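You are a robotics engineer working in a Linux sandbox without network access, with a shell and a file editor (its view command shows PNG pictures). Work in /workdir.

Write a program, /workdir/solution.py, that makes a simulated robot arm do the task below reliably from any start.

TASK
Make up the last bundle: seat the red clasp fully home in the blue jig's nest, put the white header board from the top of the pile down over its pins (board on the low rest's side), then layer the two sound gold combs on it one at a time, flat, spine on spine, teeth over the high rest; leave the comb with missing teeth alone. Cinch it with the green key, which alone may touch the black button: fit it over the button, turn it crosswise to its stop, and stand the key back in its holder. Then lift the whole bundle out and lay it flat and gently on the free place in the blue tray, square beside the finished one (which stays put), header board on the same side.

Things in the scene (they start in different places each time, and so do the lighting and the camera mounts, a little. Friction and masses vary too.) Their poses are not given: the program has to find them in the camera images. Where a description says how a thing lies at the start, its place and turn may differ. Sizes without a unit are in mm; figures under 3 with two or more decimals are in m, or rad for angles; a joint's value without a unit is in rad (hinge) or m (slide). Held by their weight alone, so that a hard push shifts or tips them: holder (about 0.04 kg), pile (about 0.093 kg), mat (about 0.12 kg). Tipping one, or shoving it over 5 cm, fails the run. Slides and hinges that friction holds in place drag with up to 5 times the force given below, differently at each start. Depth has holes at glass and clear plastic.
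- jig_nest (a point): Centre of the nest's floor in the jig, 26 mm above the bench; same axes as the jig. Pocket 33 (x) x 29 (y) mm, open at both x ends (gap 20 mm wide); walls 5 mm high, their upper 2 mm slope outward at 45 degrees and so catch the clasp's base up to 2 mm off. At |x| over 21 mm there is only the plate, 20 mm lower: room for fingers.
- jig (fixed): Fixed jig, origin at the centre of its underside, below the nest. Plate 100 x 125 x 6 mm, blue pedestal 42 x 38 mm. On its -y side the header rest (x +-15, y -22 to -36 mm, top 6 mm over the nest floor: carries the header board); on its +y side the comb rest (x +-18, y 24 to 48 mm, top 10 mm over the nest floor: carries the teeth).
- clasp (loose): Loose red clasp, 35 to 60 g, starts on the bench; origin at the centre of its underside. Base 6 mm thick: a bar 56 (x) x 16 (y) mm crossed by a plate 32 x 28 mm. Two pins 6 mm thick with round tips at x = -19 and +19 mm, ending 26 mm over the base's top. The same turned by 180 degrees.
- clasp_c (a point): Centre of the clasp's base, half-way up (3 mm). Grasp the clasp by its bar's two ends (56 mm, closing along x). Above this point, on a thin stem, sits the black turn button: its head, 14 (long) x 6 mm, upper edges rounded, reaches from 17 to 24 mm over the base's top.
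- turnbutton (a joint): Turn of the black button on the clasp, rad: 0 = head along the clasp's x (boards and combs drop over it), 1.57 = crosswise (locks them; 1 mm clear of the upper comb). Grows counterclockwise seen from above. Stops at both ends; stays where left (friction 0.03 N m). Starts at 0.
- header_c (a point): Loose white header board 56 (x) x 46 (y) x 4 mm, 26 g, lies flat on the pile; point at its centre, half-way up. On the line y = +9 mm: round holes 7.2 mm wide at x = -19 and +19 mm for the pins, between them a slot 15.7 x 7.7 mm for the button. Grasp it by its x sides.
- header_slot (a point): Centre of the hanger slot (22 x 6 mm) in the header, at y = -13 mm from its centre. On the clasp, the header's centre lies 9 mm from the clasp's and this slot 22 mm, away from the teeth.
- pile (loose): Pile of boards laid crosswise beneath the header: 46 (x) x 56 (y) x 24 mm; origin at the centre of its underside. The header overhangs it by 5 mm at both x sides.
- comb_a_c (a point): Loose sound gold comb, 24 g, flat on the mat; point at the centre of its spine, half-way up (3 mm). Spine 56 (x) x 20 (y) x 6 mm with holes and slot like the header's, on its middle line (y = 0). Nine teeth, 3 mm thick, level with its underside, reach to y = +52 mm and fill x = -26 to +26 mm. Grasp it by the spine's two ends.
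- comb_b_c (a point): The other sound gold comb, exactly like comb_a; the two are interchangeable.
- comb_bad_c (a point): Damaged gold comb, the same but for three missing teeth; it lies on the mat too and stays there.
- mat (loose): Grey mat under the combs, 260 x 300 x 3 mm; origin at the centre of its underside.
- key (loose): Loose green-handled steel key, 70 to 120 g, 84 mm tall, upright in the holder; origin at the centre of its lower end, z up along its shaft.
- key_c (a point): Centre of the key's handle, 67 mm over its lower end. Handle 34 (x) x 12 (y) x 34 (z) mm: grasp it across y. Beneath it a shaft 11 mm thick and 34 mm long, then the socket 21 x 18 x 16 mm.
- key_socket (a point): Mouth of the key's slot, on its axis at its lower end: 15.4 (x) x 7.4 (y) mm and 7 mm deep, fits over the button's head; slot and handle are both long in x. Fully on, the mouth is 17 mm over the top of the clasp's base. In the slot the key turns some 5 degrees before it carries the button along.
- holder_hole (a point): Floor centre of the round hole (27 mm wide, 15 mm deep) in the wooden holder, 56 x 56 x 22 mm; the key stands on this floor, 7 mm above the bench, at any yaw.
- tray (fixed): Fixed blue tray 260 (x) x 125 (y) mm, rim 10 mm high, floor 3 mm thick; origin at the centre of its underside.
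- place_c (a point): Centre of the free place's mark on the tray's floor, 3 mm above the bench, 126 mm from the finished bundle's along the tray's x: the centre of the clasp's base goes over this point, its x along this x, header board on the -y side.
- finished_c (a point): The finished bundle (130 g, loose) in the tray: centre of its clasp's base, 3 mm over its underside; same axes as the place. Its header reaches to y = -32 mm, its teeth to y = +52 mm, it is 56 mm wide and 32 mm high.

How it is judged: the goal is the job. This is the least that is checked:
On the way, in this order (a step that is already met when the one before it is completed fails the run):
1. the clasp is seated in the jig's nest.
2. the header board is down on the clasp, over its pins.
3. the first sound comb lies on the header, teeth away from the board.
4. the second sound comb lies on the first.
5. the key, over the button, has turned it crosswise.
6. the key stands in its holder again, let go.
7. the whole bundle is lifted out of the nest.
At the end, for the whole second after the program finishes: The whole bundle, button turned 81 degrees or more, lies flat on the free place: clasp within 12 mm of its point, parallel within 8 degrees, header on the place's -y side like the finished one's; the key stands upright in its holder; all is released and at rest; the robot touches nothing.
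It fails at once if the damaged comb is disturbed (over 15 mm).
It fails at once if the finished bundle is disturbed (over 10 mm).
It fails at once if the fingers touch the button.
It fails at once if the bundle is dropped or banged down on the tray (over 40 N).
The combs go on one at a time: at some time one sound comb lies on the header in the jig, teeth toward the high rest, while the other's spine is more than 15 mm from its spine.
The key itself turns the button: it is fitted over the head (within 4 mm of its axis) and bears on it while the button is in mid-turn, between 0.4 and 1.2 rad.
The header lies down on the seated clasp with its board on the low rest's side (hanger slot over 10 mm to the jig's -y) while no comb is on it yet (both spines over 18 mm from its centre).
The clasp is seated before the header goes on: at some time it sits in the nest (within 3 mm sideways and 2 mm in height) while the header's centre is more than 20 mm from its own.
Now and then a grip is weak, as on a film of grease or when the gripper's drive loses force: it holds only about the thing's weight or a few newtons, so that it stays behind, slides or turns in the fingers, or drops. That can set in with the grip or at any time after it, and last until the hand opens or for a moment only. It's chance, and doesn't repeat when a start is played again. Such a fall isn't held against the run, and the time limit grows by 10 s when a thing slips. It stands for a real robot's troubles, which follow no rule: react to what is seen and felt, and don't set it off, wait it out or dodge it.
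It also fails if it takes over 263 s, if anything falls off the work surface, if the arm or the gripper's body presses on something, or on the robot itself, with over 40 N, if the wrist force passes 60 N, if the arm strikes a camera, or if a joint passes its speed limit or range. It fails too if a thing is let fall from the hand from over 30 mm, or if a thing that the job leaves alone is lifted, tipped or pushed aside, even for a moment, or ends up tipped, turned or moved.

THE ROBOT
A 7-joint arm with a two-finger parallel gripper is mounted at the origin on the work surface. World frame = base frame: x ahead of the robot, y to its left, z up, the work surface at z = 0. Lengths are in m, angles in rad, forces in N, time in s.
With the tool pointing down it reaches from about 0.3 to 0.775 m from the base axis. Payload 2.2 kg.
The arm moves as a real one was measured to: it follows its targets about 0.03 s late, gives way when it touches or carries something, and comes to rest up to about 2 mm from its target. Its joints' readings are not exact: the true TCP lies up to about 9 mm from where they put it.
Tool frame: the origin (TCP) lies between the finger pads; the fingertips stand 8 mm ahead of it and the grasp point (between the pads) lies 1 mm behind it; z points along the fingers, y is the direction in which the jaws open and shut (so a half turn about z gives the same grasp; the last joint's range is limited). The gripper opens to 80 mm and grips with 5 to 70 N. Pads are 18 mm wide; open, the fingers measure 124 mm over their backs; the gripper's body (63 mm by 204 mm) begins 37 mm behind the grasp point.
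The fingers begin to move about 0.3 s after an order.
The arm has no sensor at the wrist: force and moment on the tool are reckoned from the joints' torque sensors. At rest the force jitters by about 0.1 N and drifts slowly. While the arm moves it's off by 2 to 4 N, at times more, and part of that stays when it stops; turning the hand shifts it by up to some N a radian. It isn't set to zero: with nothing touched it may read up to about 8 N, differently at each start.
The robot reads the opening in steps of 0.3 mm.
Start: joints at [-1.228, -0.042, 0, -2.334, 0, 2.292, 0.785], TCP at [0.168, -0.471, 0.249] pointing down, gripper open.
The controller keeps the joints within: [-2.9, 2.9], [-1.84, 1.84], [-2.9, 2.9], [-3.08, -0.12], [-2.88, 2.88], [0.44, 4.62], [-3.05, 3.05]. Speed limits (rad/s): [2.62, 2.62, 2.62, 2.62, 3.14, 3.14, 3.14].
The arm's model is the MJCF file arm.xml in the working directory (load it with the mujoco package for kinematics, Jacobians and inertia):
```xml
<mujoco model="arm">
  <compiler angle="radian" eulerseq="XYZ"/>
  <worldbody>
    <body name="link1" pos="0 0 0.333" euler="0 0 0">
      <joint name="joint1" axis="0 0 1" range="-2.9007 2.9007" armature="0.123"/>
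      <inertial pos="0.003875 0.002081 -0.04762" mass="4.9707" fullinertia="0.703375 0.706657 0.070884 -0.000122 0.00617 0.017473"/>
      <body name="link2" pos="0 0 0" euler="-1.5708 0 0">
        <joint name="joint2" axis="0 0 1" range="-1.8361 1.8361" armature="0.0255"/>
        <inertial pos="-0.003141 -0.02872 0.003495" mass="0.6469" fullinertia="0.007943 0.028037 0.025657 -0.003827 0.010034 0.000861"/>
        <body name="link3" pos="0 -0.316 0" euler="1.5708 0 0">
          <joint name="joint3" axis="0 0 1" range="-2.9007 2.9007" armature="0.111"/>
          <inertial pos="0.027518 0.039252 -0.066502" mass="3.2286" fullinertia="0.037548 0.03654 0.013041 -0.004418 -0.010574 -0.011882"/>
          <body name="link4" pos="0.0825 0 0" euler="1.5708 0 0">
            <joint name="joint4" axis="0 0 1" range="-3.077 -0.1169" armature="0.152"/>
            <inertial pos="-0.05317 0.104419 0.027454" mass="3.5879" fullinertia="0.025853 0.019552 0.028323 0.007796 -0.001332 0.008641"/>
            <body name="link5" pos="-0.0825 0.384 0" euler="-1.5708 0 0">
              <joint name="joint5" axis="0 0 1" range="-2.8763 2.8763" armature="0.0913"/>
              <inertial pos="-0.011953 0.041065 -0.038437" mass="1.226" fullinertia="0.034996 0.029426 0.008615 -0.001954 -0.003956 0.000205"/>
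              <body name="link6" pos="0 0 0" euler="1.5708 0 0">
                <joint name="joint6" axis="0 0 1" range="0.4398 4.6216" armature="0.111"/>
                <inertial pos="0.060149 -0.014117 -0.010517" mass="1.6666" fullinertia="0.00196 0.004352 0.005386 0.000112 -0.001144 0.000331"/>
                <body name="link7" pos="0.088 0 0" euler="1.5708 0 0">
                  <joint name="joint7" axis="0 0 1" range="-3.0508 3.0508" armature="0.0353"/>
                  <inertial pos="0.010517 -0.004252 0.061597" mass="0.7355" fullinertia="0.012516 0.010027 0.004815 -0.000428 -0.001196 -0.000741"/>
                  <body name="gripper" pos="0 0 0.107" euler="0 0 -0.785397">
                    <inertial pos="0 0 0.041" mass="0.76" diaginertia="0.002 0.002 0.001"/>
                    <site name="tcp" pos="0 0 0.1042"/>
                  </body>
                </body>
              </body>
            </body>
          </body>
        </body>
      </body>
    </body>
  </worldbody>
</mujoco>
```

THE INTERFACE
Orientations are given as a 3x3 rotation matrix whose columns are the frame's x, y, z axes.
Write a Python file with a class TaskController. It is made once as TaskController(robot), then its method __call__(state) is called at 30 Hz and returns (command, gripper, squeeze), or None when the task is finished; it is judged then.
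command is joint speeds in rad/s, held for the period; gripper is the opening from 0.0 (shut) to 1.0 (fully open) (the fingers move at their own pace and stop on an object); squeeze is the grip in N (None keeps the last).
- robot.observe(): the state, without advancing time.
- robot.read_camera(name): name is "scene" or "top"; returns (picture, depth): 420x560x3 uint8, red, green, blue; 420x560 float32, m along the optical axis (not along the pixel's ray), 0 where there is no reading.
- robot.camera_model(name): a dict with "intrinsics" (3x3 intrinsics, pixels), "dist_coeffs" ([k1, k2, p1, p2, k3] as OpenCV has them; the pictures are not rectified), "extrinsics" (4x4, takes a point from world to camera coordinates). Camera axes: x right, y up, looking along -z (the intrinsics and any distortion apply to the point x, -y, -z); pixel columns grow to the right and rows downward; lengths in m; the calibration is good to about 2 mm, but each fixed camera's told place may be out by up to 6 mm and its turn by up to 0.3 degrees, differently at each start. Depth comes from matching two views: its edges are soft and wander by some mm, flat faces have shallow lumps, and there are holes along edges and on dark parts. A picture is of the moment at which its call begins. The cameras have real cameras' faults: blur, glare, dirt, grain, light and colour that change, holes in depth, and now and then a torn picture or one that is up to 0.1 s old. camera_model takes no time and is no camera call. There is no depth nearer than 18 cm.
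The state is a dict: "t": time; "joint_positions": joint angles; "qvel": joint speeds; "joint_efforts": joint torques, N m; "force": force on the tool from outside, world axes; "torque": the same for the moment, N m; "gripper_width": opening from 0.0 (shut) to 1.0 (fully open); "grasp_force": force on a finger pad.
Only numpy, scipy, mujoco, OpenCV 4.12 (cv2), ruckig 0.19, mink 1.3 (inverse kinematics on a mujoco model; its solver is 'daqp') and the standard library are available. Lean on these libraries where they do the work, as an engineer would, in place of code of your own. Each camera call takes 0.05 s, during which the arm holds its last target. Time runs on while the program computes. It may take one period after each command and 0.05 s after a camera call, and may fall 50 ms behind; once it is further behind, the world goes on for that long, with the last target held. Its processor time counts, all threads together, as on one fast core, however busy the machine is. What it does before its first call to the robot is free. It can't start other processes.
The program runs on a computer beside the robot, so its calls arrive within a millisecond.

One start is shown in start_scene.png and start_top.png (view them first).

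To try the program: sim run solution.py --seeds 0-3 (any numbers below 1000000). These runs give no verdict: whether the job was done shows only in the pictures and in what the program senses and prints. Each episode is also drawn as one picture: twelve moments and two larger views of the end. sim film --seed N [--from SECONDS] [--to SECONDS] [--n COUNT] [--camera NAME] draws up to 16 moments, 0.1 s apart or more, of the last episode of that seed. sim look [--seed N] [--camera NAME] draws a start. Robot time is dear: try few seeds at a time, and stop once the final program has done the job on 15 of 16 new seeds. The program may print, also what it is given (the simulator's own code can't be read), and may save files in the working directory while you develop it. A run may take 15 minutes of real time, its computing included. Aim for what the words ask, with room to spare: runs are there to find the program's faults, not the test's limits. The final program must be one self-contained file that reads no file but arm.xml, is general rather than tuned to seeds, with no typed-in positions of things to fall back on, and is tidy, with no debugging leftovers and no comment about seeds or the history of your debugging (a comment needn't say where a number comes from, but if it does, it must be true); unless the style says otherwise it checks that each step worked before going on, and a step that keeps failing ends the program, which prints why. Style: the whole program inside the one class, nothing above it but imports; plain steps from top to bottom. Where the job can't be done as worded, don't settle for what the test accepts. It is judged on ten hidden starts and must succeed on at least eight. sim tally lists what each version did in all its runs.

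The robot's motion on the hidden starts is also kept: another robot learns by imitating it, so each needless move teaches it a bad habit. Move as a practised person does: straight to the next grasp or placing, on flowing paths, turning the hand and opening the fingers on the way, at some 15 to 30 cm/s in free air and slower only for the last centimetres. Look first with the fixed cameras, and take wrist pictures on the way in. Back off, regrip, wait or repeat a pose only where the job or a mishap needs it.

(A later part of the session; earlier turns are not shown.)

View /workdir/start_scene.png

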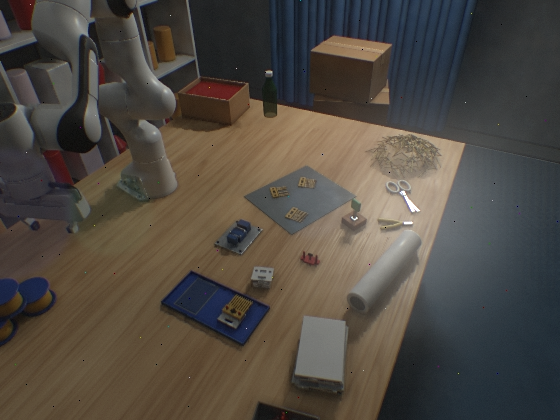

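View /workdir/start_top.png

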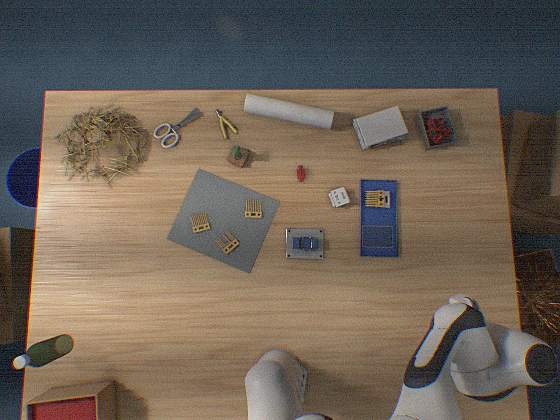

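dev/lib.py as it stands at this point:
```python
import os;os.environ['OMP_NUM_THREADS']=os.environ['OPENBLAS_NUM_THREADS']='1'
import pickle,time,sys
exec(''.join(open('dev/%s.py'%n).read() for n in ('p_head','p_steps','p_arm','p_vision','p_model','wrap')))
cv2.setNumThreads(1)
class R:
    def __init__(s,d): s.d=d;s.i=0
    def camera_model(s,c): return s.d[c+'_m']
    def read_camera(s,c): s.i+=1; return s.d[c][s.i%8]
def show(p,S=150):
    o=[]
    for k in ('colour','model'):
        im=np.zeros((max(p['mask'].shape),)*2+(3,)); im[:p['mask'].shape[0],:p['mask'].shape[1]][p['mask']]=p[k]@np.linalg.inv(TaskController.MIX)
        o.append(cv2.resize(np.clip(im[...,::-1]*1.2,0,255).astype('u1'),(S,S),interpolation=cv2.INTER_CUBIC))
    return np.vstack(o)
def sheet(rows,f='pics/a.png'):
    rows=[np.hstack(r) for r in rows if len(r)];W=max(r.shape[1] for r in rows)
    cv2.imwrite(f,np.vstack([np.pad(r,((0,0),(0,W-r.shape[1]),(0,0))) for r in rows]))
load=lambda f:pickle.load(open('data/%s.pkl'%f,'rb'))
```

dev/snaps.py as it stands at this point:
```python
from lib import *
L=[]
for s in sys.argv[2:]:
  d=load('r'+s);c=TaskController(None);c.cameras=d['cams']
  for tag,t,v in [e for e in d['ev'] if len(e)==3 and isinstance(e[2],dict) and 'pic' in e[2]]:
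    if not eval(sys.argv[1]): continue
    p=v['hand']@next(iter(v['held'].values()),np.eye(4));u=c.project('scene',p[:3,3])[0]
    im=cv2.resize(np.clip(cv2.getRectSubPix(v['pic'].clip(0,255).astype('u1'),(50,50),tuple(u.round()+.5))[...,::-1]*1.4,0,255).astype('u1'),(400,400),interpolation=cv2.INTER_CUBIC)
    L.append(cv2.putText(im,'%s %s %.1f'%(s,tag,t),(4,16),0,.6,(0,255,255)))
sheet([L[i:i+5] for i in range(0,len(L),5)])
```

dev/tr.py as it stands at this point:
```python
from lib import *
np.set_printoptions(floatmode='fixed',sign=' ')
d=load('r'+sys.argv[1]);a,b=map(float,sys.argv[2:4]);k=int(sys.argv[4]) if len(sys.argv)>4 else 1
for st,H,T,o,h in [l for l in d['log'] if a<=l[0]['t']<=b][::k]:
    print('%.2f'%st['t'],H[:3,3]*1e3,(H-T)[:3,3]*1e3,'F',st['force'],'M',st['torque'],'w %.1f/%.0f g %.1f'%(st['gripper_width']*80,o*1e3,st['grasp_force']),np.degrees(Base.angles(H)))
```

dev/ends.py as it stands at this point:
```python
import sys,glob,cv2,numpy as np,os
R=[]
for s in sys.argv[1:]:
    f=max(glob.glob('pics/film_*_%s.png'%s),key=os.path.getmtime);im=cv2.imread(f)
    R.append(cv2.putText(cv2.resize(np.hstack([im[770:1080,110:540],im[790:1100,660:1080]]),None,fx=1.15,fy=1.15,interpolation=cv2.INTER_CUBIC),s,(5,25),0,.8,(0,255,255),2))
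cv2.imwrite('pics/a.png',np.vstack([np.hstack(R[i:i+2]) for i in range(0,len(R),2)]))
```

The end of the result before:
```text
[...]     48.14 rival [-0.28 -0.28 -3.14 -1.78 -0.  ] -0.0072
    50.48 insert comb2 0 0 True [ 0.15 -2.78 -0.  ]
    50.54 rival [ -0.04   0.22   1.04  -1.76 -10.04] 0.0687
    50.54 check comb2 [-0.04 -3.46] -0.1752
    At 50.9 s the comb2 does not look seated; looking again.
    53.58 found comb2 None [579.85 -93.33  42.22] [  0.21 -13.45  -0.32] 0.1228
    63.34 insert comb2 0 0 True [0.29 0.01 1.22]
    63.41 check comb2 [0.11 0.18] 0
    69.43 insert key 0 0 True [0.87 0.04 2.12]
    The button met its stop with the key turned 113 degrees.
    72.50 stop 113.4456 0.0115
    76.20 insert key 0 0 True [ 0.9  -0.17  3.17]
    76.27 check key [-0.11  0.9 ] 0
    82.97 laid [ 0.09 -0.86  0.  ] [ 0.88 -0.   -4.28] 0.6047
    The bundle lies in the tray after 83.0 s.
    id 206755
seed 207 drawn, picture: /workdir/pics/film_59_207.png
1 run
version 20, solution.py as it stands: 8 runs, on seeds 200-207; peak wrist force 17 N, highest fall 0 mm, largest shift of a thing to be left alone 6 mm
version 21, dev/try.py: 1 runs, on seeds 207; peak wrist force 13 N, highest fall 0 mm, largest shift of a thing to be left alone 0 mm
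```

```bash
cd /workdir && python - <<'E'
import sys;sys.path.insert(0,'dev')
from lib import *
d=load('r207')
for e in d['ev']:
    if e[0] in('grip','learn','press','load','closed','insert','WEAK'): print('%.2f'%e[1],e[0],*[np.round(x,3) if isinstance(x,float) else x for x in e[2:]])
E
python dev/snaps.py "t<66" 207
```

View /workdir/pics/a.png

View /workdir/pics/part_5_207.png

```text
0.00 grip clasp [0. 0.] 3.215
5.19 learn [ 3.42 -0.2 ] 0.551 [ 619.05 -231.61   63.88] [0. 0. 0.]
7.48 press 2.099 7.313 (0.28+0.21j) 0.0
7.65 learn [5.41] 1.376 [ 619.02 -231.06    2.59] [3.05 1.42 0.07]
8.65 closed clasp 0.055 50.003
10.55 load clasp [ 1.43 -1.2   1.71 -1.91  0.  ] -0.046
10.55 learn [ 1.71 -1.91] 1.64 [579.79 -91.64  52.64] [ 5.45 -2.21  5.04]
11.94 press 5.007 9.92 (0.15+0.03j) 0.0
12.21 insert clasp 0 0 True [ 0.21  0.04 -2.17]
12.21 learn [2.17] 0.918 [580.21 -90.97  32.95] [ 8.02 -2.9   4.83]
12.21 learn [0. 0.] 0.0 [580.3  -91.05  33.06] [ 8.1  -2.99  4.94]
12.28 load clasp [-0.37  0.08 -0.18  0.82  0.  ] -0.042
12.65 grip header [0. 0.] 3.215
14.83 closed header 0.055 50.008
16.30 load header [0.19 0.04 0.28 0.48 0.  ] -0.098
16.30 learn [0.28 0.48] 0.313 [580.35 -92.26  76.96] [ 7.89 -2.91  5.03]
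18.05 press 3.637 10.302 (-0.07+0.18j) 0.0
18.25 insert header 0 0 True [-0.15  0.14  0.27]
18.25 learn [0. 0.] 0.0 [580.01 -92.22  39.29] [ 8.04 -2.78  4.97]
18.32 load header [ 0.01 -0.3  -0.72 -0.47 -0.  ] -0.113
18.69 grip comb1 [0. 0.] 3.219
21.25 press 1.45 4.672 (0.14-0j) 0.0
21.38 learn [-0.8] 0.696 [520.54 193.04  11.8 ] [10.4  -1.11  4.55]
21.95 closed comb1 0.055 49.997
24.75 load comb1 [-0.18  0.19 -0.18 -0.08 -0.  ] -0.022
24.75 learn [-0.18 -0.08] 0.205 [580.44 -91.61  78.37] [ 7.82 -2.47  4.85]
26.68 press 3.339 9.273 (0.28-0.04j) 0.0
26.88 insert comb1 0 0 True [ 0.44 -0.07  1.02]
26.88 learn [-1.02] 1.561 [580.59 -91.8   45.48] [ 7.96 -2.56  4.78]
26.88 learn [0. 0.] 0.0 [580.46 -91.56  45.33] [ 7.83 -2.31  4.64]
26.95 load comb1 [ 0.22  0.05  0.6  -0.45 -0.  ] -0.021
27.34 grip comb2 [0. 0.] 3.337
27.34 grip comb2 [5. 5.] 3.902
27.34 grip comb2 [10. 10.] 5.219
27.34 grip comb2 [15. 15.] 5.821
30.23 press 1.087 4.461 (0.11+0.1j) 0.0
30.37 learn [1.49] 2.689 [510.48 290.06  11.3 ] [10.17  0.01  3.69]
30.97 closed comb2 0.055 49.998
33.33 load comb2 [-0.19 -0.32 -1.88 -1.78  0.  ] 0.004
40.26 grip comb2 [0. 0.] 3.277
40.26 grip comb2 [5. 5.] 3.868
40.26 grip comb2 [10. 10.] 5.169
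40.26 grip comb2 [15. 15.] 5.764
45.04 press 2.756 3.942 (0.07+0.06j) 0.0
45.77 closed comb2 0.055 50.295
48.14 load comb2 [-0.19 -0.25 -0.95  0.05 -0.  ] 0.002
48.14 learn [-0.95  0.05] 1.11 [579.94 -91.14  80.  ] [ 7.66 -2.68  4.81]
50.24 press 4.438 9.554 (0.23-2.62j) 0.0
50.48 insert comb2 0 0 True [ 0.15 -2.78 -0.  ]
50.48 learn [0.] 0.004 [580.27 -92.88  51.1 ] [ 7.84 -3.13  4.76]
50.48 learn [0.   2.18] 2.779 [580.27 -92.88  51.1 ] [ 7.84 -3.13  4.76]
50.54 load comb2 [-0.06  0.19  0.39 -0.73  0.  ] 0.024
53.58 grip comb2 [8.46 5.  ] 3.314
53.58 grip comb2 [18.45  5.  ] 4.768
53.58 grip comb2 [23.45 10.  ] 5.574
60.34 closed comb2 0.054 49.91
61.54 load comb2 [0.06 0.23 0.18 0.92 0.  ] -0.039
61.54 learn [0.18 0.92] 0.471 [580.24 -94.33  81.42] [ 7.48 -2.9   4.79]
63.14 press 3.872 9.651 (0.31+0j) 0.0
63.34 insert comb2 0 0 True [0.29 0.01 1.22]
63.34 learn [-1.22] 1.25 [580.46 -94.61  53.76] [ 7.69 -2.94  4.74]
63.34 learn [ 0.   -0.29] 0.378 [580.35 -94.42  53.72] [ 7.58 -2.76  4.7 ]
63.41 load comb2 [ 0.04 -0.17 -0.28 -0.45  0.  ] 0.009
63.84 grip key [0. 0.] 20.0
66.34 closed key 0.012 49.964
67.81 load key [-1.78  0.11 -1.15 -0.19  0.  ] -0.118
67.81 learn [-1.15 -0.19] 0.84 [579.89 -91.79 141.03] [ 6.82 -2.18  4.86]
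69.17 press 5.07 10.113 (0.78+0.11j) 0.0
69.43 insert key 0 0 True [0.87 0.04 2.12]
69.43 learn [-2.12] 3.377 [581.78 -91.87 123.42] [ 6.99 -2.64  4.81]
69.43 learn [ 0.   -0.53] 0.739 [581.62 -90.88 123.13] [ 6.83 -1.65  4.51]
76.00 press 3.377 6.37 (0.82-0.14j) 0.0
76.20 insert key 0 0 True [ 0.9  -0.17  3.17]
76.20 learn [-3.17] 4.794 [703.86 -89.36  82.17] [ 7.06 -2.03  5.75]
76.27 load key [-3.62  0.19 -0.93 -1.07  0.  ] -0.025
76.63 grip clasp [0. 0.] 2.595
76.63 grip clasp [40. 40.] 7.962
79.01 closed clasp 0.056 49.909
81.51 press 2.392 5.888 (-0.02-0.74j) 0.0
```

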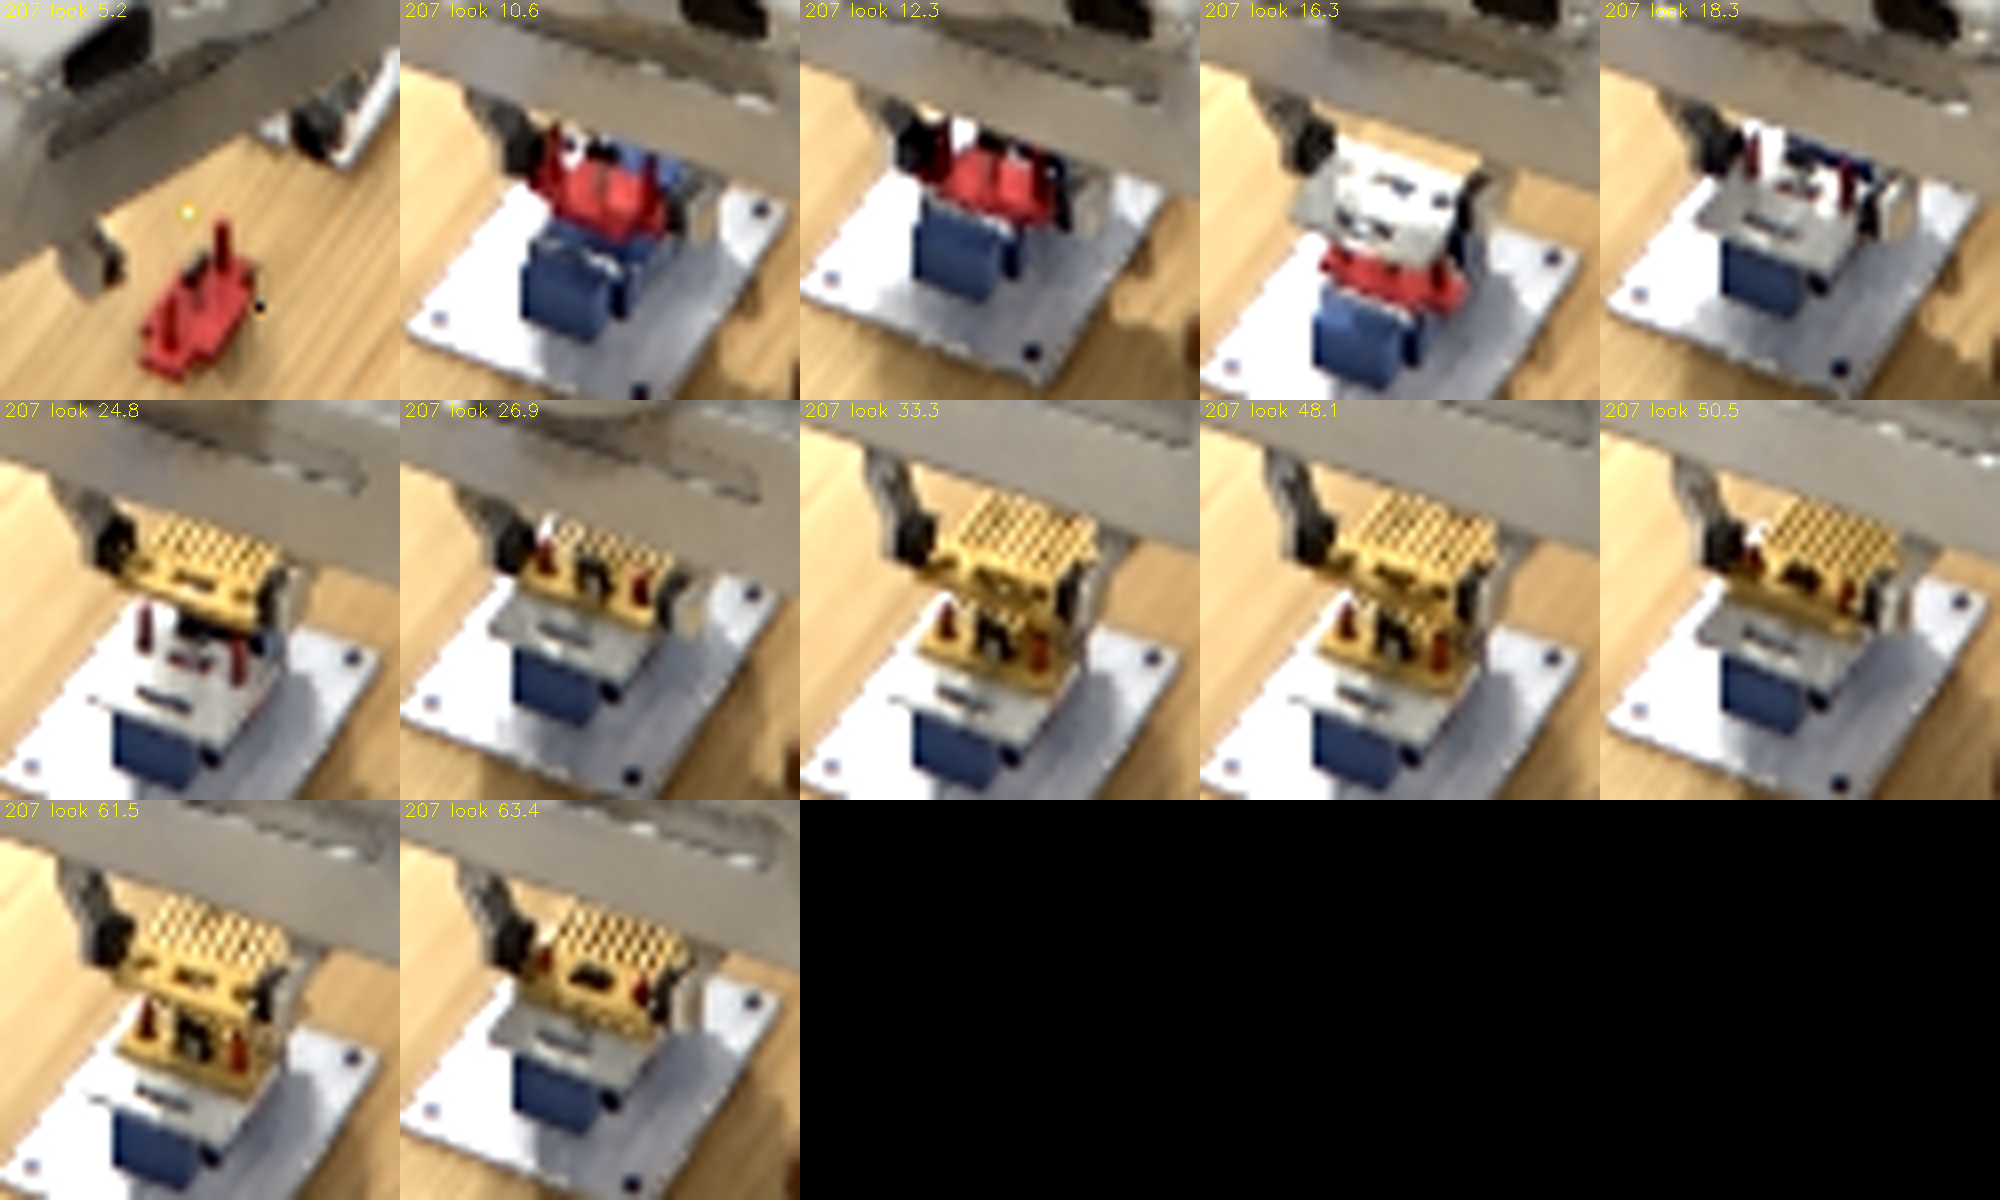

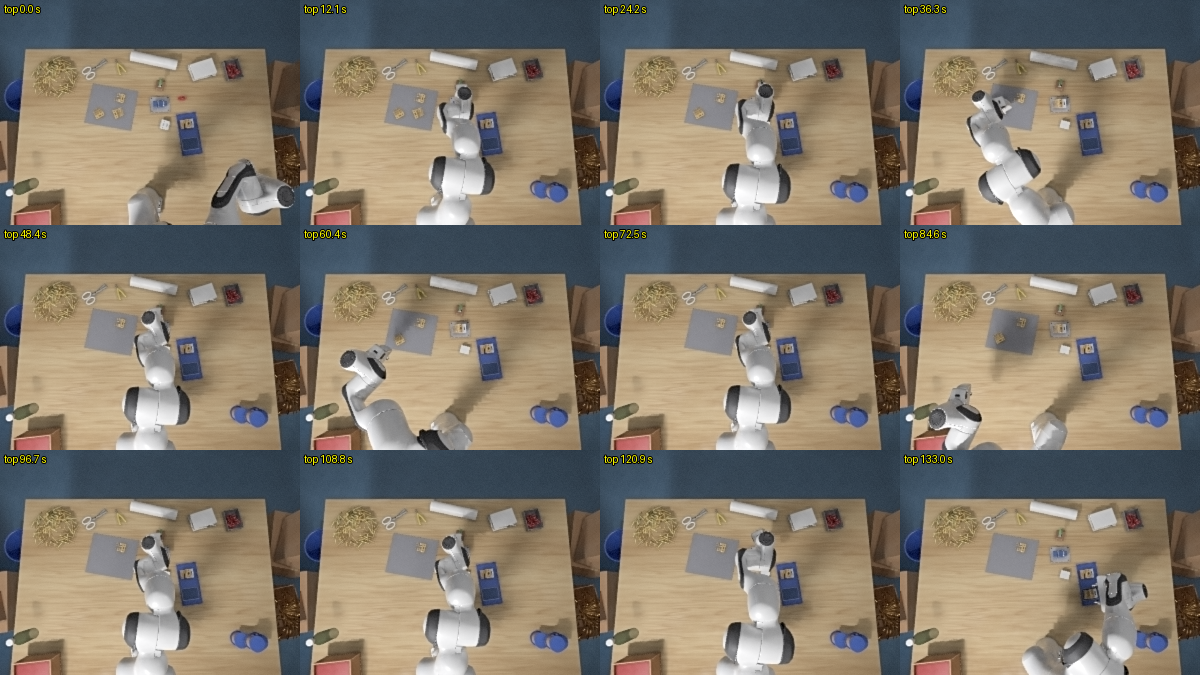

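```bash
cd /workdir && python dev/tr.py 207 44.3 45.9 2; python dev/tr.py 207 48.6 50.6 2; python dev/tr.py 207 36 38.4 3; python - <<'E'
import sys;sys.path.insert(0,'dev')
from lib import *
d=load('r207')
L=[show(p,300) for e in d['ev'] if e[0]=='fit' and (24<e[1]<25 or 33<e[1]<34 or 48<e[1]<49) for p in e[2]]
sheet([L])
for e in d['ev']:
    if e[0]=='look' and 20<e[1]<52: 
        v=e[2];print(e[1],{k:(p[:3,3]*1e3,np.degrees(TaskController.angles(p))) for k,p in v['held'].items()}, v['pose'].get('comb2',np.eye(4))[:3,3]*1e3)
E
```

View /workdir/pics/a.png

```text
44.31 [ 507.91  289.66   29.97] [-0.82  0.17  5.06] F [-1.82 -1.19 -2.42] M [ 0.08 -0.29  0.12] w 74.0/74 g 0.0 [-58.88 -14.93   0.03]
44.38 [ 508.55  289.70   24.05] [-0.18  0.21  2.80] F [-0.99  1.07 -1.44] M [ 0.25 -0.26 -0.10] w 74.0/74 g 0.0 [-58.91 -14.93   0.04]
44.44 [ 508.73  289.81   20.98] [-0.01  0.32  1.67] F [ 0.14  0.65 -0.62] M [ 0.24 -0.37 -0.06] w 74.0/74 g 0.0 [-58.93 -14.95   0.03]
44.51 [ 508.71  289.82   19.39] [-0.02  0.33  1.43] F [-1.56  0.06  0.74] M [ 0.19 -0.06  0.00] w 74.0/74 g 0.0 [-58.92 -14.98   0.04]
44.58 [ 508.63  289.76   18.05] [-0.10  0.27  1.42] F [-1.70  0.43  1.16] M [ 0.21 -0.01 -0.06] w 74.0/74 g 0.0 [-58.94 -15.00   0.04]
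44.64 [ 508.59  289.62   16.47] [-0.14  0.13  1.18] F [-0.19  0.26  1.16] M [ 0.22 -0.15 -0.05] w 74.0/74 g 0.0 [-58.95 -15.00   0.04]
44.71 [ 508.63  289.52   14.92] [-0.10  0.03  0.96] F [ 0.56  0.56  1.48] M [ 0.23 -0.15 -0.08] w 74.0/74 g 0.0 [-58.96 -15.00   0.03]
44.77 [ 508.65  289.53   13.55] [-0.08  0.04  0.92] F [ 1.21 -0.47 -0.89] M [ 0.13 -0.47  0.03] w 74.0/74 g 0.0 [-58.95 -14.99   0.03]
44.84 [ 508.66  289.55   12.31] [-0.07  0.06  1.02] F [ 1.46 -0.28 -1.53] M [ 0.09 -0.62  0.02] w 74.0/74 g 0.4 [-58.96 -15.00   0.03]
44.91 [ 508.78  289.60   11.64] [ 0.05  0.11  1.68] F [-0.79 -0.25  2.79] M [-0.10 -0.05 -0.07] w 74.0/74 g 2.1 [-58.97 -14.99   0.01]
44.98 [ 508.78  289.58   11.56] [ 0.05  0.09  2.93] F [-1.33  0.21  3.62] M [-0.08  0.01 -0.08] w 74.0/74 g 2.4 [-58.99 -15.00   0.00]
45.04 [ 508.80  289.55   11.38] [ 0.06  0.06  3.11] F [-2.50 -0.62  6.44] M [-0.28  0.30 -0.06] w 74.0/74 g 4.0 [-58.99 -15.00  -0.01]
45.11 [ 509.03  289.66   11.81] [ 0.26  0.13  1.72] F [-0.40 -1.78 -0.21] M [-0.03 -0.33  0.14] w 74.0/74 g 0.4 [-58.99 -14.96  -0.01]
45.17 [ 509.05  289.66   11.90] [ 0.25  0.11  0.68] F [-0.13 -1.53  0.36] M [-0.01 -0.32  0.15] w 74.0/74 g 0.7 [-58.93 -14.96   0.00]
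45.24 [ 508.91  289.60   11.74] [ 0.12  0.05  0.39] F [ 0.11 -0.78  1.23] M [ 0.04 -0.37  0.13] w 74.0/47 g 1.2 [-58.93 -14.98   0.00]
45.31 [ 508.99  289.66   11.92] [ 0.23  0.14 -0.09] F [-0.94 -0.24  0.14] M [ 0.11 -0.19  0.01] w 74.0/47 g 0.4 [-58.93 -14.96   0.00]
45.38 [ 509.11  289.69   12.19] [ 0.37  0.19 -0.48] F [-1.75 -0.83 -0.05] M [ 0.06 -0.12  0.07] w 74.0/47 g 0.2 [-58.93 -14.94  -0.00]
45.44 [ 509.03  289.66   12.21] [ 0.30  0.17 -0.60] F [-1.92 -0.83 -0.27] M [ 0.07 -0.15  0.07] w 74.0/47 g 0.3 [-58.93 -14.95  -0.00]
45.51 [ 509.00  289.65   12.19] [ 0.27  0.16 -0.62] F [-1.06 -0.57  0.13] M [ 0.10 -0.20  0.05] w 74.0/47 g 0.3 [-58.93 -14.96  -0.00]
45.58 [ 509.02  289.63   12.20] [ 0.29  0.15 -0.61] F [-0.95 -0.99  0.11] M [ 0.04 -0.23  0.09] w 70.5/47 g 0.3 [-58.93 -14.95  -0.00]
45.64 [ 509.00  289.65   12.18] [ 0.27  0.16 -0.63] F [-1.02 -1.11  0.31] M [ 0.05 -0.20  0.12] w 64.8/47 g 0.3 [-58.93 -14.96  -0.00]
45.71 [ 509.03  289.64   12.23] [ 0.30  0.15 -0.58] F [-0.93 -0.63 -0.35] M [ 0.07 -0.27  0.08] w 58.4/47 g 0.2 [-58.93 -14.95  -0.00]
45.77 [ 509.07  289.67   12.30] [ 0.34  0.18 -0.53] F [-1.31 -0.62 -0.92] M [ 0.07 -0.27  0.10] w 54.9/47 g 50.3 [-58.93 -14.94  -0.00]
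45.84 [ 509.05  289.64   12.48] [ 0.31  0.15 -0.95] F [-0.59 -0.42 -2.51] M [ 0.14 -0.44  0.06] w 54.9/47 g 50.0 [-58.93 -14.95  -0.01]
48.81 [579.91 -91.47  80.03] [-0.06  0.16 -0.08] F [-3.52  0.87 -2.65] M [ 0.64  0.26 -0.35] w 54.9/47 g 50.0 [  2.34 -14.99  -0.00]
48.88 [579.88 -91.44  79.86] [-0.11  0.00  1.01] F [-3.05  1.03 -1.81] M [ 0.58  0.26 -0.34] w 54.9/47 g 50.0 [  2.35 -14.99   0.01]
48.94 [579.85 -91.29  78.61] [-0.18 -0.21  2.13] F [-2.85  2.01 -1.62] M [ 0.69  0.24 -0.38] w 54.9/47 g 50.0 [  2.38 -14.98   0.03]
49.01 [579.88 -90.95  76.26] [-0.18 -0.26  2.37] F [-3.01  0.69 -1.89] M [ 0.55  0.25 -0.29] w 54.9/47 g 50.0 [  2.37 -14.98   0.03]
49.08 [579.97 -90.57  73.67] [-0.12 -0.23  2.09] F [-3.66 -0.03 -0.53] M [ 0.36  0.40 -0.31] w 54.9/47 g 50.0 [  2.37 -14.97   0.01]
49.14 [580.09 -90.28  71.55] [-0.02 -0.16  1.45] F [-3.16 -0.94 -1.69] M [ 0.34  0.30 -0.21] w 54.9/47 g 50.0 [  2.37 -14.98  -0.01]
49.21 [580.17 -90.14  70.20] [ 0.07 -0.02  1.43] F [-2.48 -1.20 -0.68] M [ 0.25  0.27 -0.16] w 54.9/47 g 50.0 [  2.37 -14.99  -0.01]
49.27 [580.17 -90.10  68.94] [ 0.07  0.02  1.51] F [-3.59 -1.06 -0.62] M [ 0.28  0.37 -0.23] w 54.9/47 g 50.0 [  2.36 -14.99  -0.00]
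49.34 [580.14 -90.03  67.56] [ 0.03  0.09  1.46] F [-1.65 -2.12  0.42] M [ 0.10  0.25 -0.02] w 54.9/47 g 50.0 [  2.37 -14.99   0.01]
49.41 [580.21 -90.02  66.36] [ 0.11  0.10  1.59] F [-1.94 -1.67  4.92] M [-0.19  0.51 -0.04] w 54.9/47 g 50.0 [  2.38 -14.99   0.00]
49.48 [580.46 -90.47  66.22] [ 0.36 -0.35  2.78] F [-1.78 -0.30  4.19] M [ 0.03  0.44 -0.15] w 54.9/47 g 50.0 [  2.37 -15.06  -0.03]
49.54 [580.61 -90.74  65.98] [ 0.50 -0.62  3.87] F [-2.34 -1.39  5.37] M [-0.23  0.46 -0.16] w 54.9/47 g 50.0 [  2.38 -15.11  -0.04]
49.61 [580.69 -91.18  65.37] [ 0.58 -1.06  4.60] F [-2.02 -1.70  4.77] M [-0.32  0.42 -0.17] w 54.9/47 g 50.0 [  2.38 -15.16  -0.04]
49.67 [580.22 -91.10  62.83] [ 0.11 -0.98  3.39] F [-2.04 -1.72  0.85] M [ 0.05  0.28 -0.14] w 54.9/47 g 50.0 [  2.34 -15.09   0.02]
49.74 [579.82 -90.41  59.10] [-0.29 -0.29  2.19] F [-1.85  0.01  1.11] M [ 0.17  0.26 -0.18] w 54.9/47 g 50.0 [  2.37 -14.96   0.06]
49.81 [579.84 -90.32  55.48] [-0.27 -0.20  1.51] F [-2.21 -1.46 -0.69] M [ 0.13  0.23 -0.15] w 54.9/47 g 50.0 [  2.37 -14.92   0.05]
49.88 [580.09 -90.88  53.40] [-0.02 -0.76  0.96] F [-2.74 -1.18 -1.07] M [ 0.09  0.33 -0.21] w 54.9/47 g 50.0 [  2.37 -14.97   0.03]
49.94 [580.11 -91.32  52.97] [ 0.00 -1.20  1.86] F [-0.78 -1.83 -0.55] M [ 0.12  0.16 -0.07] w 54.9/47 g 50.0 [  2.35 -15.03   0.03]
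50.01 [580.04 -91.49  52.31] [-0.06 -1.37  2.54] F [-0.96 -1.51  0.12] M [-0.05  0.16 -0.11] w 54.9/47 g 50.0 [  2.37 -15.09   0.05]
50.08 [580.08 -92.19  51.39] [-0.03 -2.07  2.95] F [-2.55 -3.69  1.96] M [-0.45  0.41 -0.12] w 54.9/47 g 50.1 [  2.36 -15.16   0.06]
50.14 [580.36 -92.72  50.99] [ 0.26 -2.60  3.88] F [-5.79 -2.29  5.42] M [-0.34  0.99 -0.39] w 54.9/47 g 50.0 [  2.37 -15.19   0.02]
50.21 [580.34 -92.75  50.92] [ 0.24 -2.63  5.15] F [-6.70 -1.79  8.94] M [-0.42  1.25 -0.45] w 54.9/47 g 50.1 [  2.38 -15.23   0.01]
50.27 [580.42 -92.74  51.05] [ 0.27 -2.12  4.35] F [-6.03 -2.41  5.04] M [-0.33  1.03 -0.38] w 54.9/47 g 50.0 [  2.38 -15.26  -0.01]
50.34 [580.35 -92.82  51.11] [ 0.11 -1.09  2.32] F [-3.40 -0.48  3.73] M [ 0.02  0.56 -0.27] w 54.9/47 g 50.0 [  2.42 -15.25   0.01]
50.41 [580.29 -92.88  51.10] [-0.03 -0.27  0.63] F [-2.91  0.30  3.67] M [ 0.08  0.47 -0.31] w 54.9/47 g 50.0 [  2.44 -15.19   0.05]
50.48 [580.23 -92.78  51.12] [-0.07 -0.14  0.39] F [-2.97 -0.27  3.54] M [ 0.06  0.42 -0.29] w 54.9/72 g 50.0 [  2.45 -15.12   0.08]
50.54 [580.28 -92.79  51.15] [-0.02 -0.15  0.42] F [-3.59 -0.12  3.31] M [ 0.10  0.56 -0.31] w 54.9/72 g 50.0 [  2.46 -15.12   0.07]
36.02 [ 515.70  292.97   51.19] [-0.01  0.04  3.02] F [-2.64 -0.78  1.10] M [ 0.11  0.11  0.11] w 55.5/47 g 10.0 [-61.06 -15.01   0.06]
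36.12 [ 515.78  292.70   46.41] [ 0.07 -0.24  2.96] F [-1.65  0.70 -0.70] M [ 0.19 -0.22 -0.04] w 55.5/47 g 10.0 [-61.07 -15.00   0.04]
36.23 [ 515.67  292.95   41.75] [-0.04  0.02  2.40] F [-0.18 -0.70 -0.79] M [ 0.09 -0.31  0.09] w 55.5/47 g 10.0 [-61.07 -14.99   0.02]
36.33 [ 515.74  293.24   38.91] [ 0.03  0.30  0.86] F [-1.63  0.83 -0.42] M [ 0.25 -0.12 -0.05] w 55.5/47 g 10.0 [-61.05 -14.97   0.02]
36.42 [ 515.97  292.87   38.61] [ 0.28 -0.06  0.61] F [-1.39 -0.44 -0.22] M [ 0.13 -0.17  0.06] w 55.5/47 g 10.0 [-61.08 -14.97  -0.01]
36.52 [ 516.00  292.68   38.53] [ 0.62 -0.08  1.04] F [-1.10 -0.20 -1.13] M [ 0.13 -0.30  0.03] w 55.5/47 g 10.0 [-61.10 -14.97  -0.02]
36.62 [ 515.36  292.41   37.46] [ 0.95  0.20  1.67] F [-1.77  0.49 -2.41] M [ 0.15 -0.37  0.01] w 55.5/47 g 10.0 [-61.09 -14.99  -0.01]
36.73 [ 513.97  291.84   34.63] [ 1.24  0.55  2.08] F [ 0.95  0.59 -1.53] M [ 0.20 -0.52 -0.07] w 55.5/47 g 10.0 [-61.08 -15.02   0.01]
36.83 [ 512.19  291.00   30.81] [ 1.28  0.71  2.52] F [-0.49 -1.31 -1.54] M [ 0.02 -0.37  0.15] w 55.5/47 g 10.0 [-61.09 -15.03  -0.02]
36.92 [ 510.42  290.07   26.57] [ 1.05  0.64  2.84] F [ 1.01  0.94  1.16] M [ 0.28 -0.29 -0.14] w 55.5/47 g 10.0 [-61.08 -15.02  -0.03]
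37.02 [ 509.06  289.28   22.24] [ 0.73  0.41  2.52] F [ 1.78 -0.65  0.21] M [ 0.10 -0.39  0.03] w 55.5/47 g 10.0 [-61.08 -15.01  -0.04]
37.12 [ 508.26  288.85   18.71] [ 0.44  0.27  1.56] F [ 0.16 -0.77 -0.28] M [ 0.10 -0.30  0.06] w 55.5/47 g 10.0 [-61.07 -15.00  -0.03]
37.23 [ 508.01  288.71   16.89] [ 0.36  0.22  0.71] F [-0.15 -1.41 -0.61] M [ 0.04 -0.28  0.15] w 55.5/47 g 10.0 [-61.07 -14.98  -0.02]
37.33 [ 508.01  288.53   16.48] [ 0.39  0.05  0.44] F [-1.39 -1.19 -0.30] M [ 0.04 -0.18  0.15] w 55.5/47 g 10.0 [-61.08 -14.99  -0.02]
37.42 [ 508.02  288.50   16.47] [ 0.40  0.02  0.44] F [-0.50 -1.28  0.02] M [ 0.05 -0.24  0.14] w 55.5/72 g 10.0 [-61.09 -14.99  -0.03]
37.52 [ 508.03  288.50   16.47] [ 0.40  0.02  0.44] F [-0.66 -1.26 -0.27] M [ 0.03 -0.25  0.15] w 55.5/72 g 10.0 [-61.09 -14.99  -0.03]
37.62 [ 508.04  288.49   16.48] [ 0.41  0.02  0.45] F [-0.34 -1.27 -0.62] M [ 0.07 -0.28  0.15] w 55.5/72 g 10.0 [-61.09 -14.99  -0.03]
37.73 [ 508.04  288.50   16.49] [ 0.41  0.03  0.45] F [ 0.08 -0.94 -0.44] M [ 0.07 -0.32  0.10] w 58.7/72 g 0.0 [-61.09 -14.99  -0.03]
37.83 [ 508.03  288.49   16.47] [ 0.40  0.01  0.24] F [-0.22 -0.87 -0.62] M [ 0.07 -0.34  0.11] w 67.6/72 g 0.0 [-61.09 -14.99  -0.03]
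37.92 [ 508.33  288.62   17.42] [ 0.70  0.14 -1.68] F [-1.18 -0.44 -1.87] M [ 0.13 -0.31  0.05] w 71.5/72 g 0.0 [-61.08 -14.93  -0.03]
38.02 [ 508.64  288.50   22.71] [ 1.01  0.02 -5.86] F [ 0.74 -0.65 -2.24] M [ 0.12 -0.46  0.06] w 72.1/72 g 0.0 [-61.07 -14.90  -0.09]
38.12 [ 509.30  288.58   36.07] [  1.68   0.10 -11.32] F [ 0.50  0.43 -4.46] M [ 0.19 -0.63 -0.04] w 72.1/72 g 0.0 [-61.05 -14.81  -0.10]
38.23 [ 509.78  288.96   58.60] [  2.16   0.49 -14.93] F [-0.30 -1.08 -5.08] M [ 0.01 -0.72  0.15] w 72.1/72 g 0.0 [-61.04 -14.75  -0.07]
38.33 [ 509.76  289.09   86.57] [  2.14   0.61 -16.46] F [-0.85  0.17 -3.36] M [ 0.15 -0.53  0.01] w 72.1/72 g 0.0 [-61.04 -14.74  -0.04]
24.75 {'comb1': (array([ 0.  ,  0.01, -8.49]), array([-180.,    0.,   -0.]))} [510.   289.79   3.  ]
26.95 {'comb1': (array([ 0.1 , -0.15, -8.95]), array([-180.,    0.,   -0.]))} [510.   289.79   3.  ]
33.3333 {'comb2': (array([  0.  ,   2.26, -10.29]), array([-0., 15.,  0.]))} [0. 0. 0.]
48.1417 {'comb2': (array([  0.  ,   2.28, -10.04]), array([-0., 15.,  0.]))} [0. 0. 0.]
50.5417 {'comb2': (array([-0.21,  1.66, -9.38]), array([-0., 15.,  0.]))} [0. 0. 0.]
```

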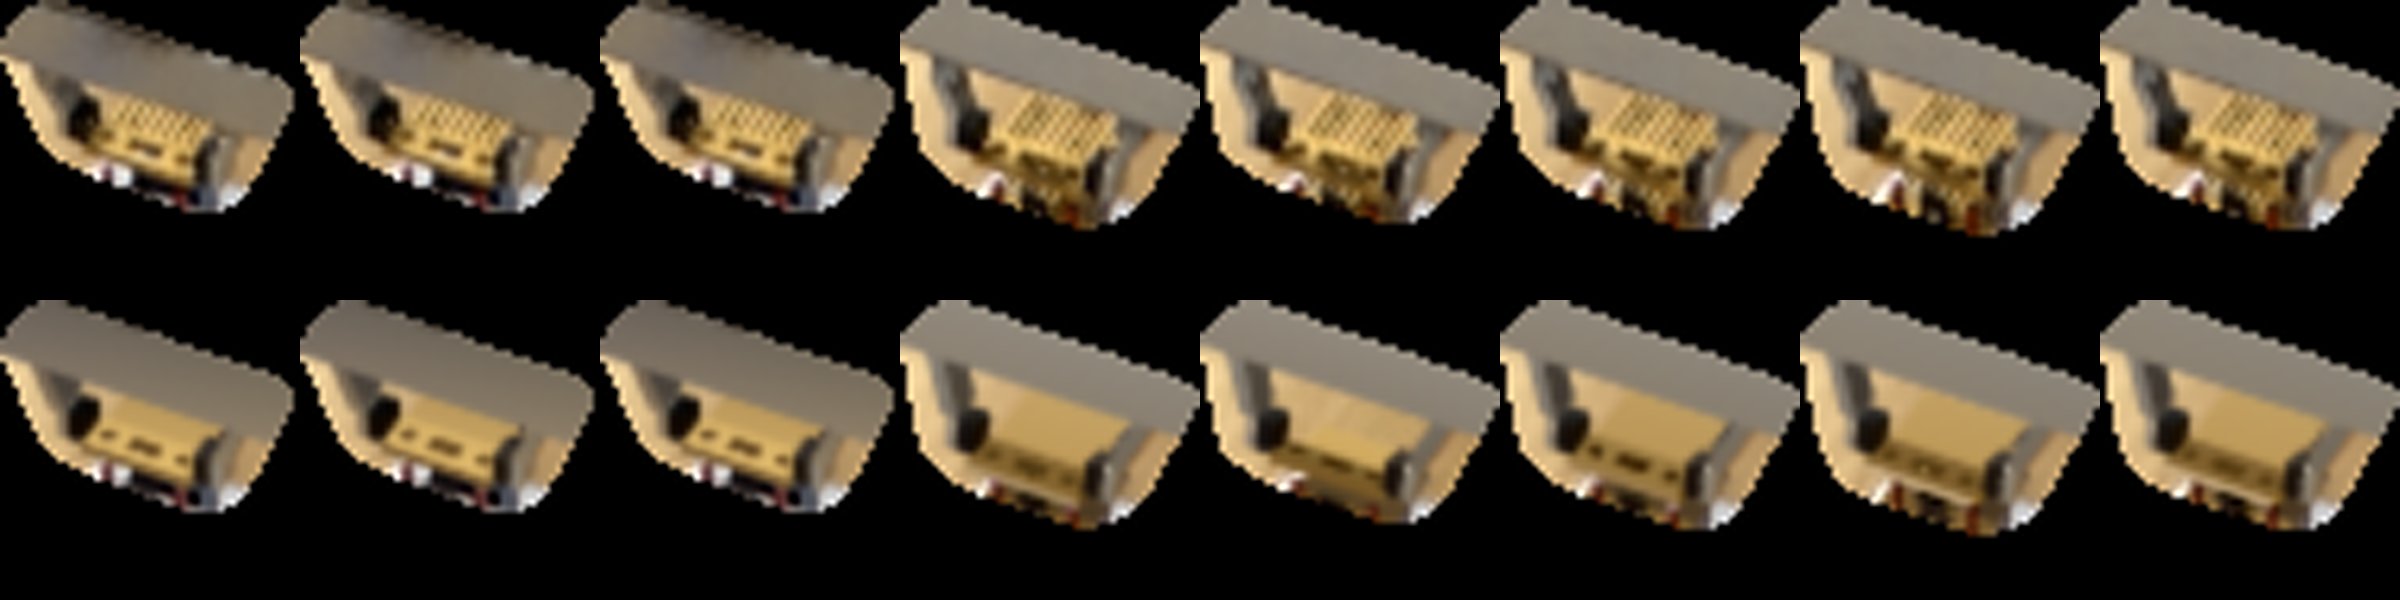

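```bash
cd /workdir && python - <<'E'
import cv2,numpy as np
im=cv2.imread('pics/part_5_207.png').astype('f4')
F=[im[r*225:(r+1)*225,c*300:(c+1)*300] for r in range(3) for c in range(4)]
up=lambda a:cv2.resize(a,None,fx=10,fy=10,interpolation=cv2.INTER_CUBIC)
for nm,(u,v) in dict(bad=(120,97),fin=(187,122)).items():
    T=up(F[0][v-6:v+7,u-7:u+8]);o=[]
    for f in F:
        m=cv2.matchTemplate(up(f[v-9:v+10,u-10:u+11]),T,cv2.TM_CCOEFF_NORMED);_,s,_,l=cv2.minMaxLoc(m);o.append(((l[0]-30)/10,(l[1]-30)/10,round(s,2)))
    print(nm,o)
E
sim film --seed 203 --from 58 --to 65 --n 6 --camera top; sim film --seed 203 --n 2 --camera top; sed -n 1,40p dev/t5.py
```

```text
bad [(0.0, 0.0, 1.0), (0.0, 0.0, 1.0), (0.0, 0.0, 0.98), (0.1, 0.0, 0.63), (0.0, 0.0, 0.98), (0.1, 0.0, 0.82), (0.0, 0.0, 0.98), (0.9, -0.6, 0.67), (0.9, -0.5, 0.83), (0.9, -0.5, 0.82), (0.9, -0.5, 0.83), (0.9, -0.5, 0.83)]
fin [(0.0, 0.0, 1.0), (0.0, 0.0, 0.97), (0.0, 0.0, 0.98), (0.0, 0.0, 0.96), (0.0, 0.0, 0.97), (0.0, 0.0, 0.99), (0.0, 0.0, 0.97), (0.0, 0.0, 0.98), (0.0, 0.0, 0.97), (0.0, 0.0, 0.98), (0.0, 0.0, 0.98), (0.0, 0.0, 0.99)]
picture: /workdir/pics/part_6_203.png
picture: /workdir/pics/part_7_203.png
from lib import *
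import multiprocessing as mp,io,contextlib
def f(i):
  with contextlib.redirect_stdout(io.StringIO()) as o:
    d=load('s%d'%i);c=TaskController(R(d));c.state=d['st'];t=time.time();c.survey();print('SEED',i,time.time()-t)
  L=[]
  for n in c.COMBS+['header']:
    c.refine(n,c.pose[n],'top',c.cameras['top']['first']);L.append(show(c.ev[-1][2][0],120))
  return o.getvalue(),L
r=mp.Pool(4).map(f,range(12));print(''.join(x[0] for x in r))
sheet([sum([x[1] for x in r[i:i+4]],[]) for i in (0,4,8)])
```

```bash
cd /workdir && cat > dev/t_comb.py <<'E'
from lib import *
import multiprocessing as mp
orig=Base.shapes
def box(paint,x,y,z):
    low,high=np.array([(-v/2,v/2) if np.isscalar(v) else sorted(v) for v in (x,y,z)]).T
    return paint,'box',(low+high)/2,high-low,0
def variant(k):
    def shapes():
        s=orig();c=list(s['comb1'])
        spine,teeth=[c[0]]+c[2:],[c[1]]
        if 't' in k:
            w=float(k.split('t')[1]);teeth=[box('gold' if 'g' in k else 'teeth',(x-w/2,x+w/2),(10,52),(0,3)) for x in np.linspace(-26+w/2,26-w/2,9)]
        if 'h' in k: spine=[box('gold',56,(b*3.6,b*10),(0,6)) for b in(-1,1)]+[box('gold',(a*p,a*q),7.2,(0,6)) for a in(-1,1) for p,q in((7.85,16.2),(21.8,28))]
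        for n in ('comb1','comb2','comb3'): s[n]=spine+teeth
        return s
    return staticmethod(shapes)
def f(a):
    k,s=a
    if k!='cur': Base.shapes=variant(k)
    d=load('r%d'%s);c=TaskController(None);c.cameras=d['cams'];c.quiet=True;out=[]
    for e in d['ev']:
        if e[0]!='look' or not e[2]['held'] or not next(iter(e[2]['held'])).startswith('comb'): continue
        v=e[2];n=next(iter(v['held']));c.state=v['state'];c.pose=dict(v['pose']);c.error=v['error'][:16];c.nest=v['nest']
        c.robot=type('r',(),{'observe':lambda s:v['state']})();c.photograph=lambda n,k:(v['pic'].astype('f4'),None)
        L=v['hand']@v['held'][n];seated=L[2,3]<.047;res=[];t=time.time()
        for dx,dy in((0,0),(.0015,.002),(-.0015,-.002),(.0015,-.002),(-.0015,.002)):
            c.held={n:v['held'][n]@c.frame(0,dy)};c.ev=[];c.error=v['error'][:16].copy();c.error[7:10]+=L[:3,0]*dx
            sh=L[:3,:3]@[dx,dy,0]
            ac,off,sl,tilt=c.measure_load(.02)
            ld=[x for x in c.ev if x[0]=='load'][0];rv=[x for x in c.ev if x[0]=='rival']
            o=ld[3][2:4]+ac@sh*1e3+(ac[:,:2]@(L-v['nest'])[:2,3]*1e3 if seated else 0)
            res.append([*o,ld[4],rv[0][3] if rv else -.1,np.degrees(tilt)])
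        out.append((s,e[1],seated,np.array(res),(time.time()-t)/5))
    return out
if __name__=='__main__':
  for k in sys.argv[1:]:
    R=sum(mp.Pool(os.cpu_count()).map(f,[(k,s) for s in(1,5,6,7,8,9,11,12,106,107,207)]),[])
    R=[r for r in R if not(r[0]==207 and r[1]>60)]
    print('==',k,'time',np.mean([r[4] for r in R]))
    for seated in(0,1):
        A=np.array([r[3] for r in R if r[2]==seated])
        print(' seated' if seated else ' hover ','mean',A[:,:,:2].mean((0,1)),'sd',A[:,:,:2].std((0,1)),'max',np.abs(A[:,:,:2]).max((0,1)),'start-spread',A[:,:,:2].std(1).mean(0),'margin mean/max %.3f %.3f'%(A[:,:,2].mean(),A[:,:,2].max()),'lead max %.3f'%A[:,:,3].max(),'false tilts',(A[:,:,4]!=0).sum())
    print('  207:',[np.round(r[3][0],2).tolist() for r in R if r[0]==207])
E
nproc; time python dev/t_comb.py cur h t3.5 gt3.5 ht3.5 hgt3.5
```

```text
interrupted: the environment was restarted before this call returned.
```

Call bash:
```json
{"restart": true}
```

```bash
cd /workdir; pgrep -af t_comb | head -3; python -m py_compile solution.py && echo compiles; grep -nE "DEV|note\(|seed|pickle|open\(" solution.py; grep -nE "^[^ ]" solution.py; timeout 20 sim tally | tail -3; timeout 330 sim run solution.py --seeds 208-211 | sed "s/(forces smoothed.*limit)//" | tee -a dev/final.txt
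```

```text
compiles
1:import cv2
2:import mujoco
3:import numpy as np
4:from ruckig import InputParameter, Ruckig, Trajectory
5:from scipy.spatial.transform import Rotation
8:class TaskController:
version 19, dev/try.py: 2 runs, on seeds 106-107; peak wrist force 14 N, highest fall 0 mm, largest shift of a thing to be left alone 0 mm
version 20, solution.py as it stands: 8 runs, on seeds 200-207; peak wrist force 17 N, highest fall 0 mm, largest shift of a thing to be left alone 6 mm
version 21, dev/try.py: 1 runs, on seeds 207; peak wrist force 13 N, highest fall 0 mm, largest shift of a thing to be left alone 0 mm
seed 208: ran (57.07 s, 3.5 s of it while the program computed)
  peaks : {'wrist_N': 13.4, 'joint_speed': 0.63}
  printed:
    The button met its stop with the key turned 110 degrees.
    The bundle lies in the tray after 55.2 s.
seed 209: ran (66.16 s, 5.58 s of it while the program computed)
  peaks : {'wrist_N': 12.01, 'joint_speed': 0.46}
  printed:
    At 15.6 s the header has turned in the fingers; looking again.
    The button met its stop with the key turned 108 degrees.
    The bundle lies in the tray after 64.3 s.
seed 210: ran (59.57 s, 2.97 s of it while the program computed)
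  peaks : {'wrist_N': 11.13, 'joint_speed': 0.64}
  printed:
    The button met its stop with the key turned 115 degrees.
    The bundle lies in the tray after 57.9 s.
seed 211: ran (54.12 s, 2.82 s of it while the program computed)
  peaks : {'wrist_N': 12.1, 'joint_speed': 0.65}
  printed:
    The button met its stop with the key turned 112 degrees.
    The bundle lies in the tray after 52.3 s.
seed 208 drawn, picture: /workdir/pics/film_63_208.png
seed 209 drawn, picture: /workdir/pics/film_63_209.png
seed 210 drawn, picture: /workdir/pics/film_63_210.png
seed 211 drawn, picture: /workdir/pics/film_63_211.png
4 run
```

```bash
cd /workdir; left=$(( $(date -d "11:30:00" +%s) - $(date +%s) )); S="208 209 210 211"; if [ $left -gt 330 ]; then timeout $(( left < 390 ? left : 390 )) sim run solution.py --seeds 212-215 | sed "s/(forces smoothed.*limit)//" | tee -a dev/final.txt; ls pics/film_*_215.png >/dev/null 2>&1 && S="$S 212 213 214 215"; else echo "no time for another batch"; fi; python dev/ends.py $S; timeout 15 sim tally | tail -2
```

View /workdir/pics/a.png

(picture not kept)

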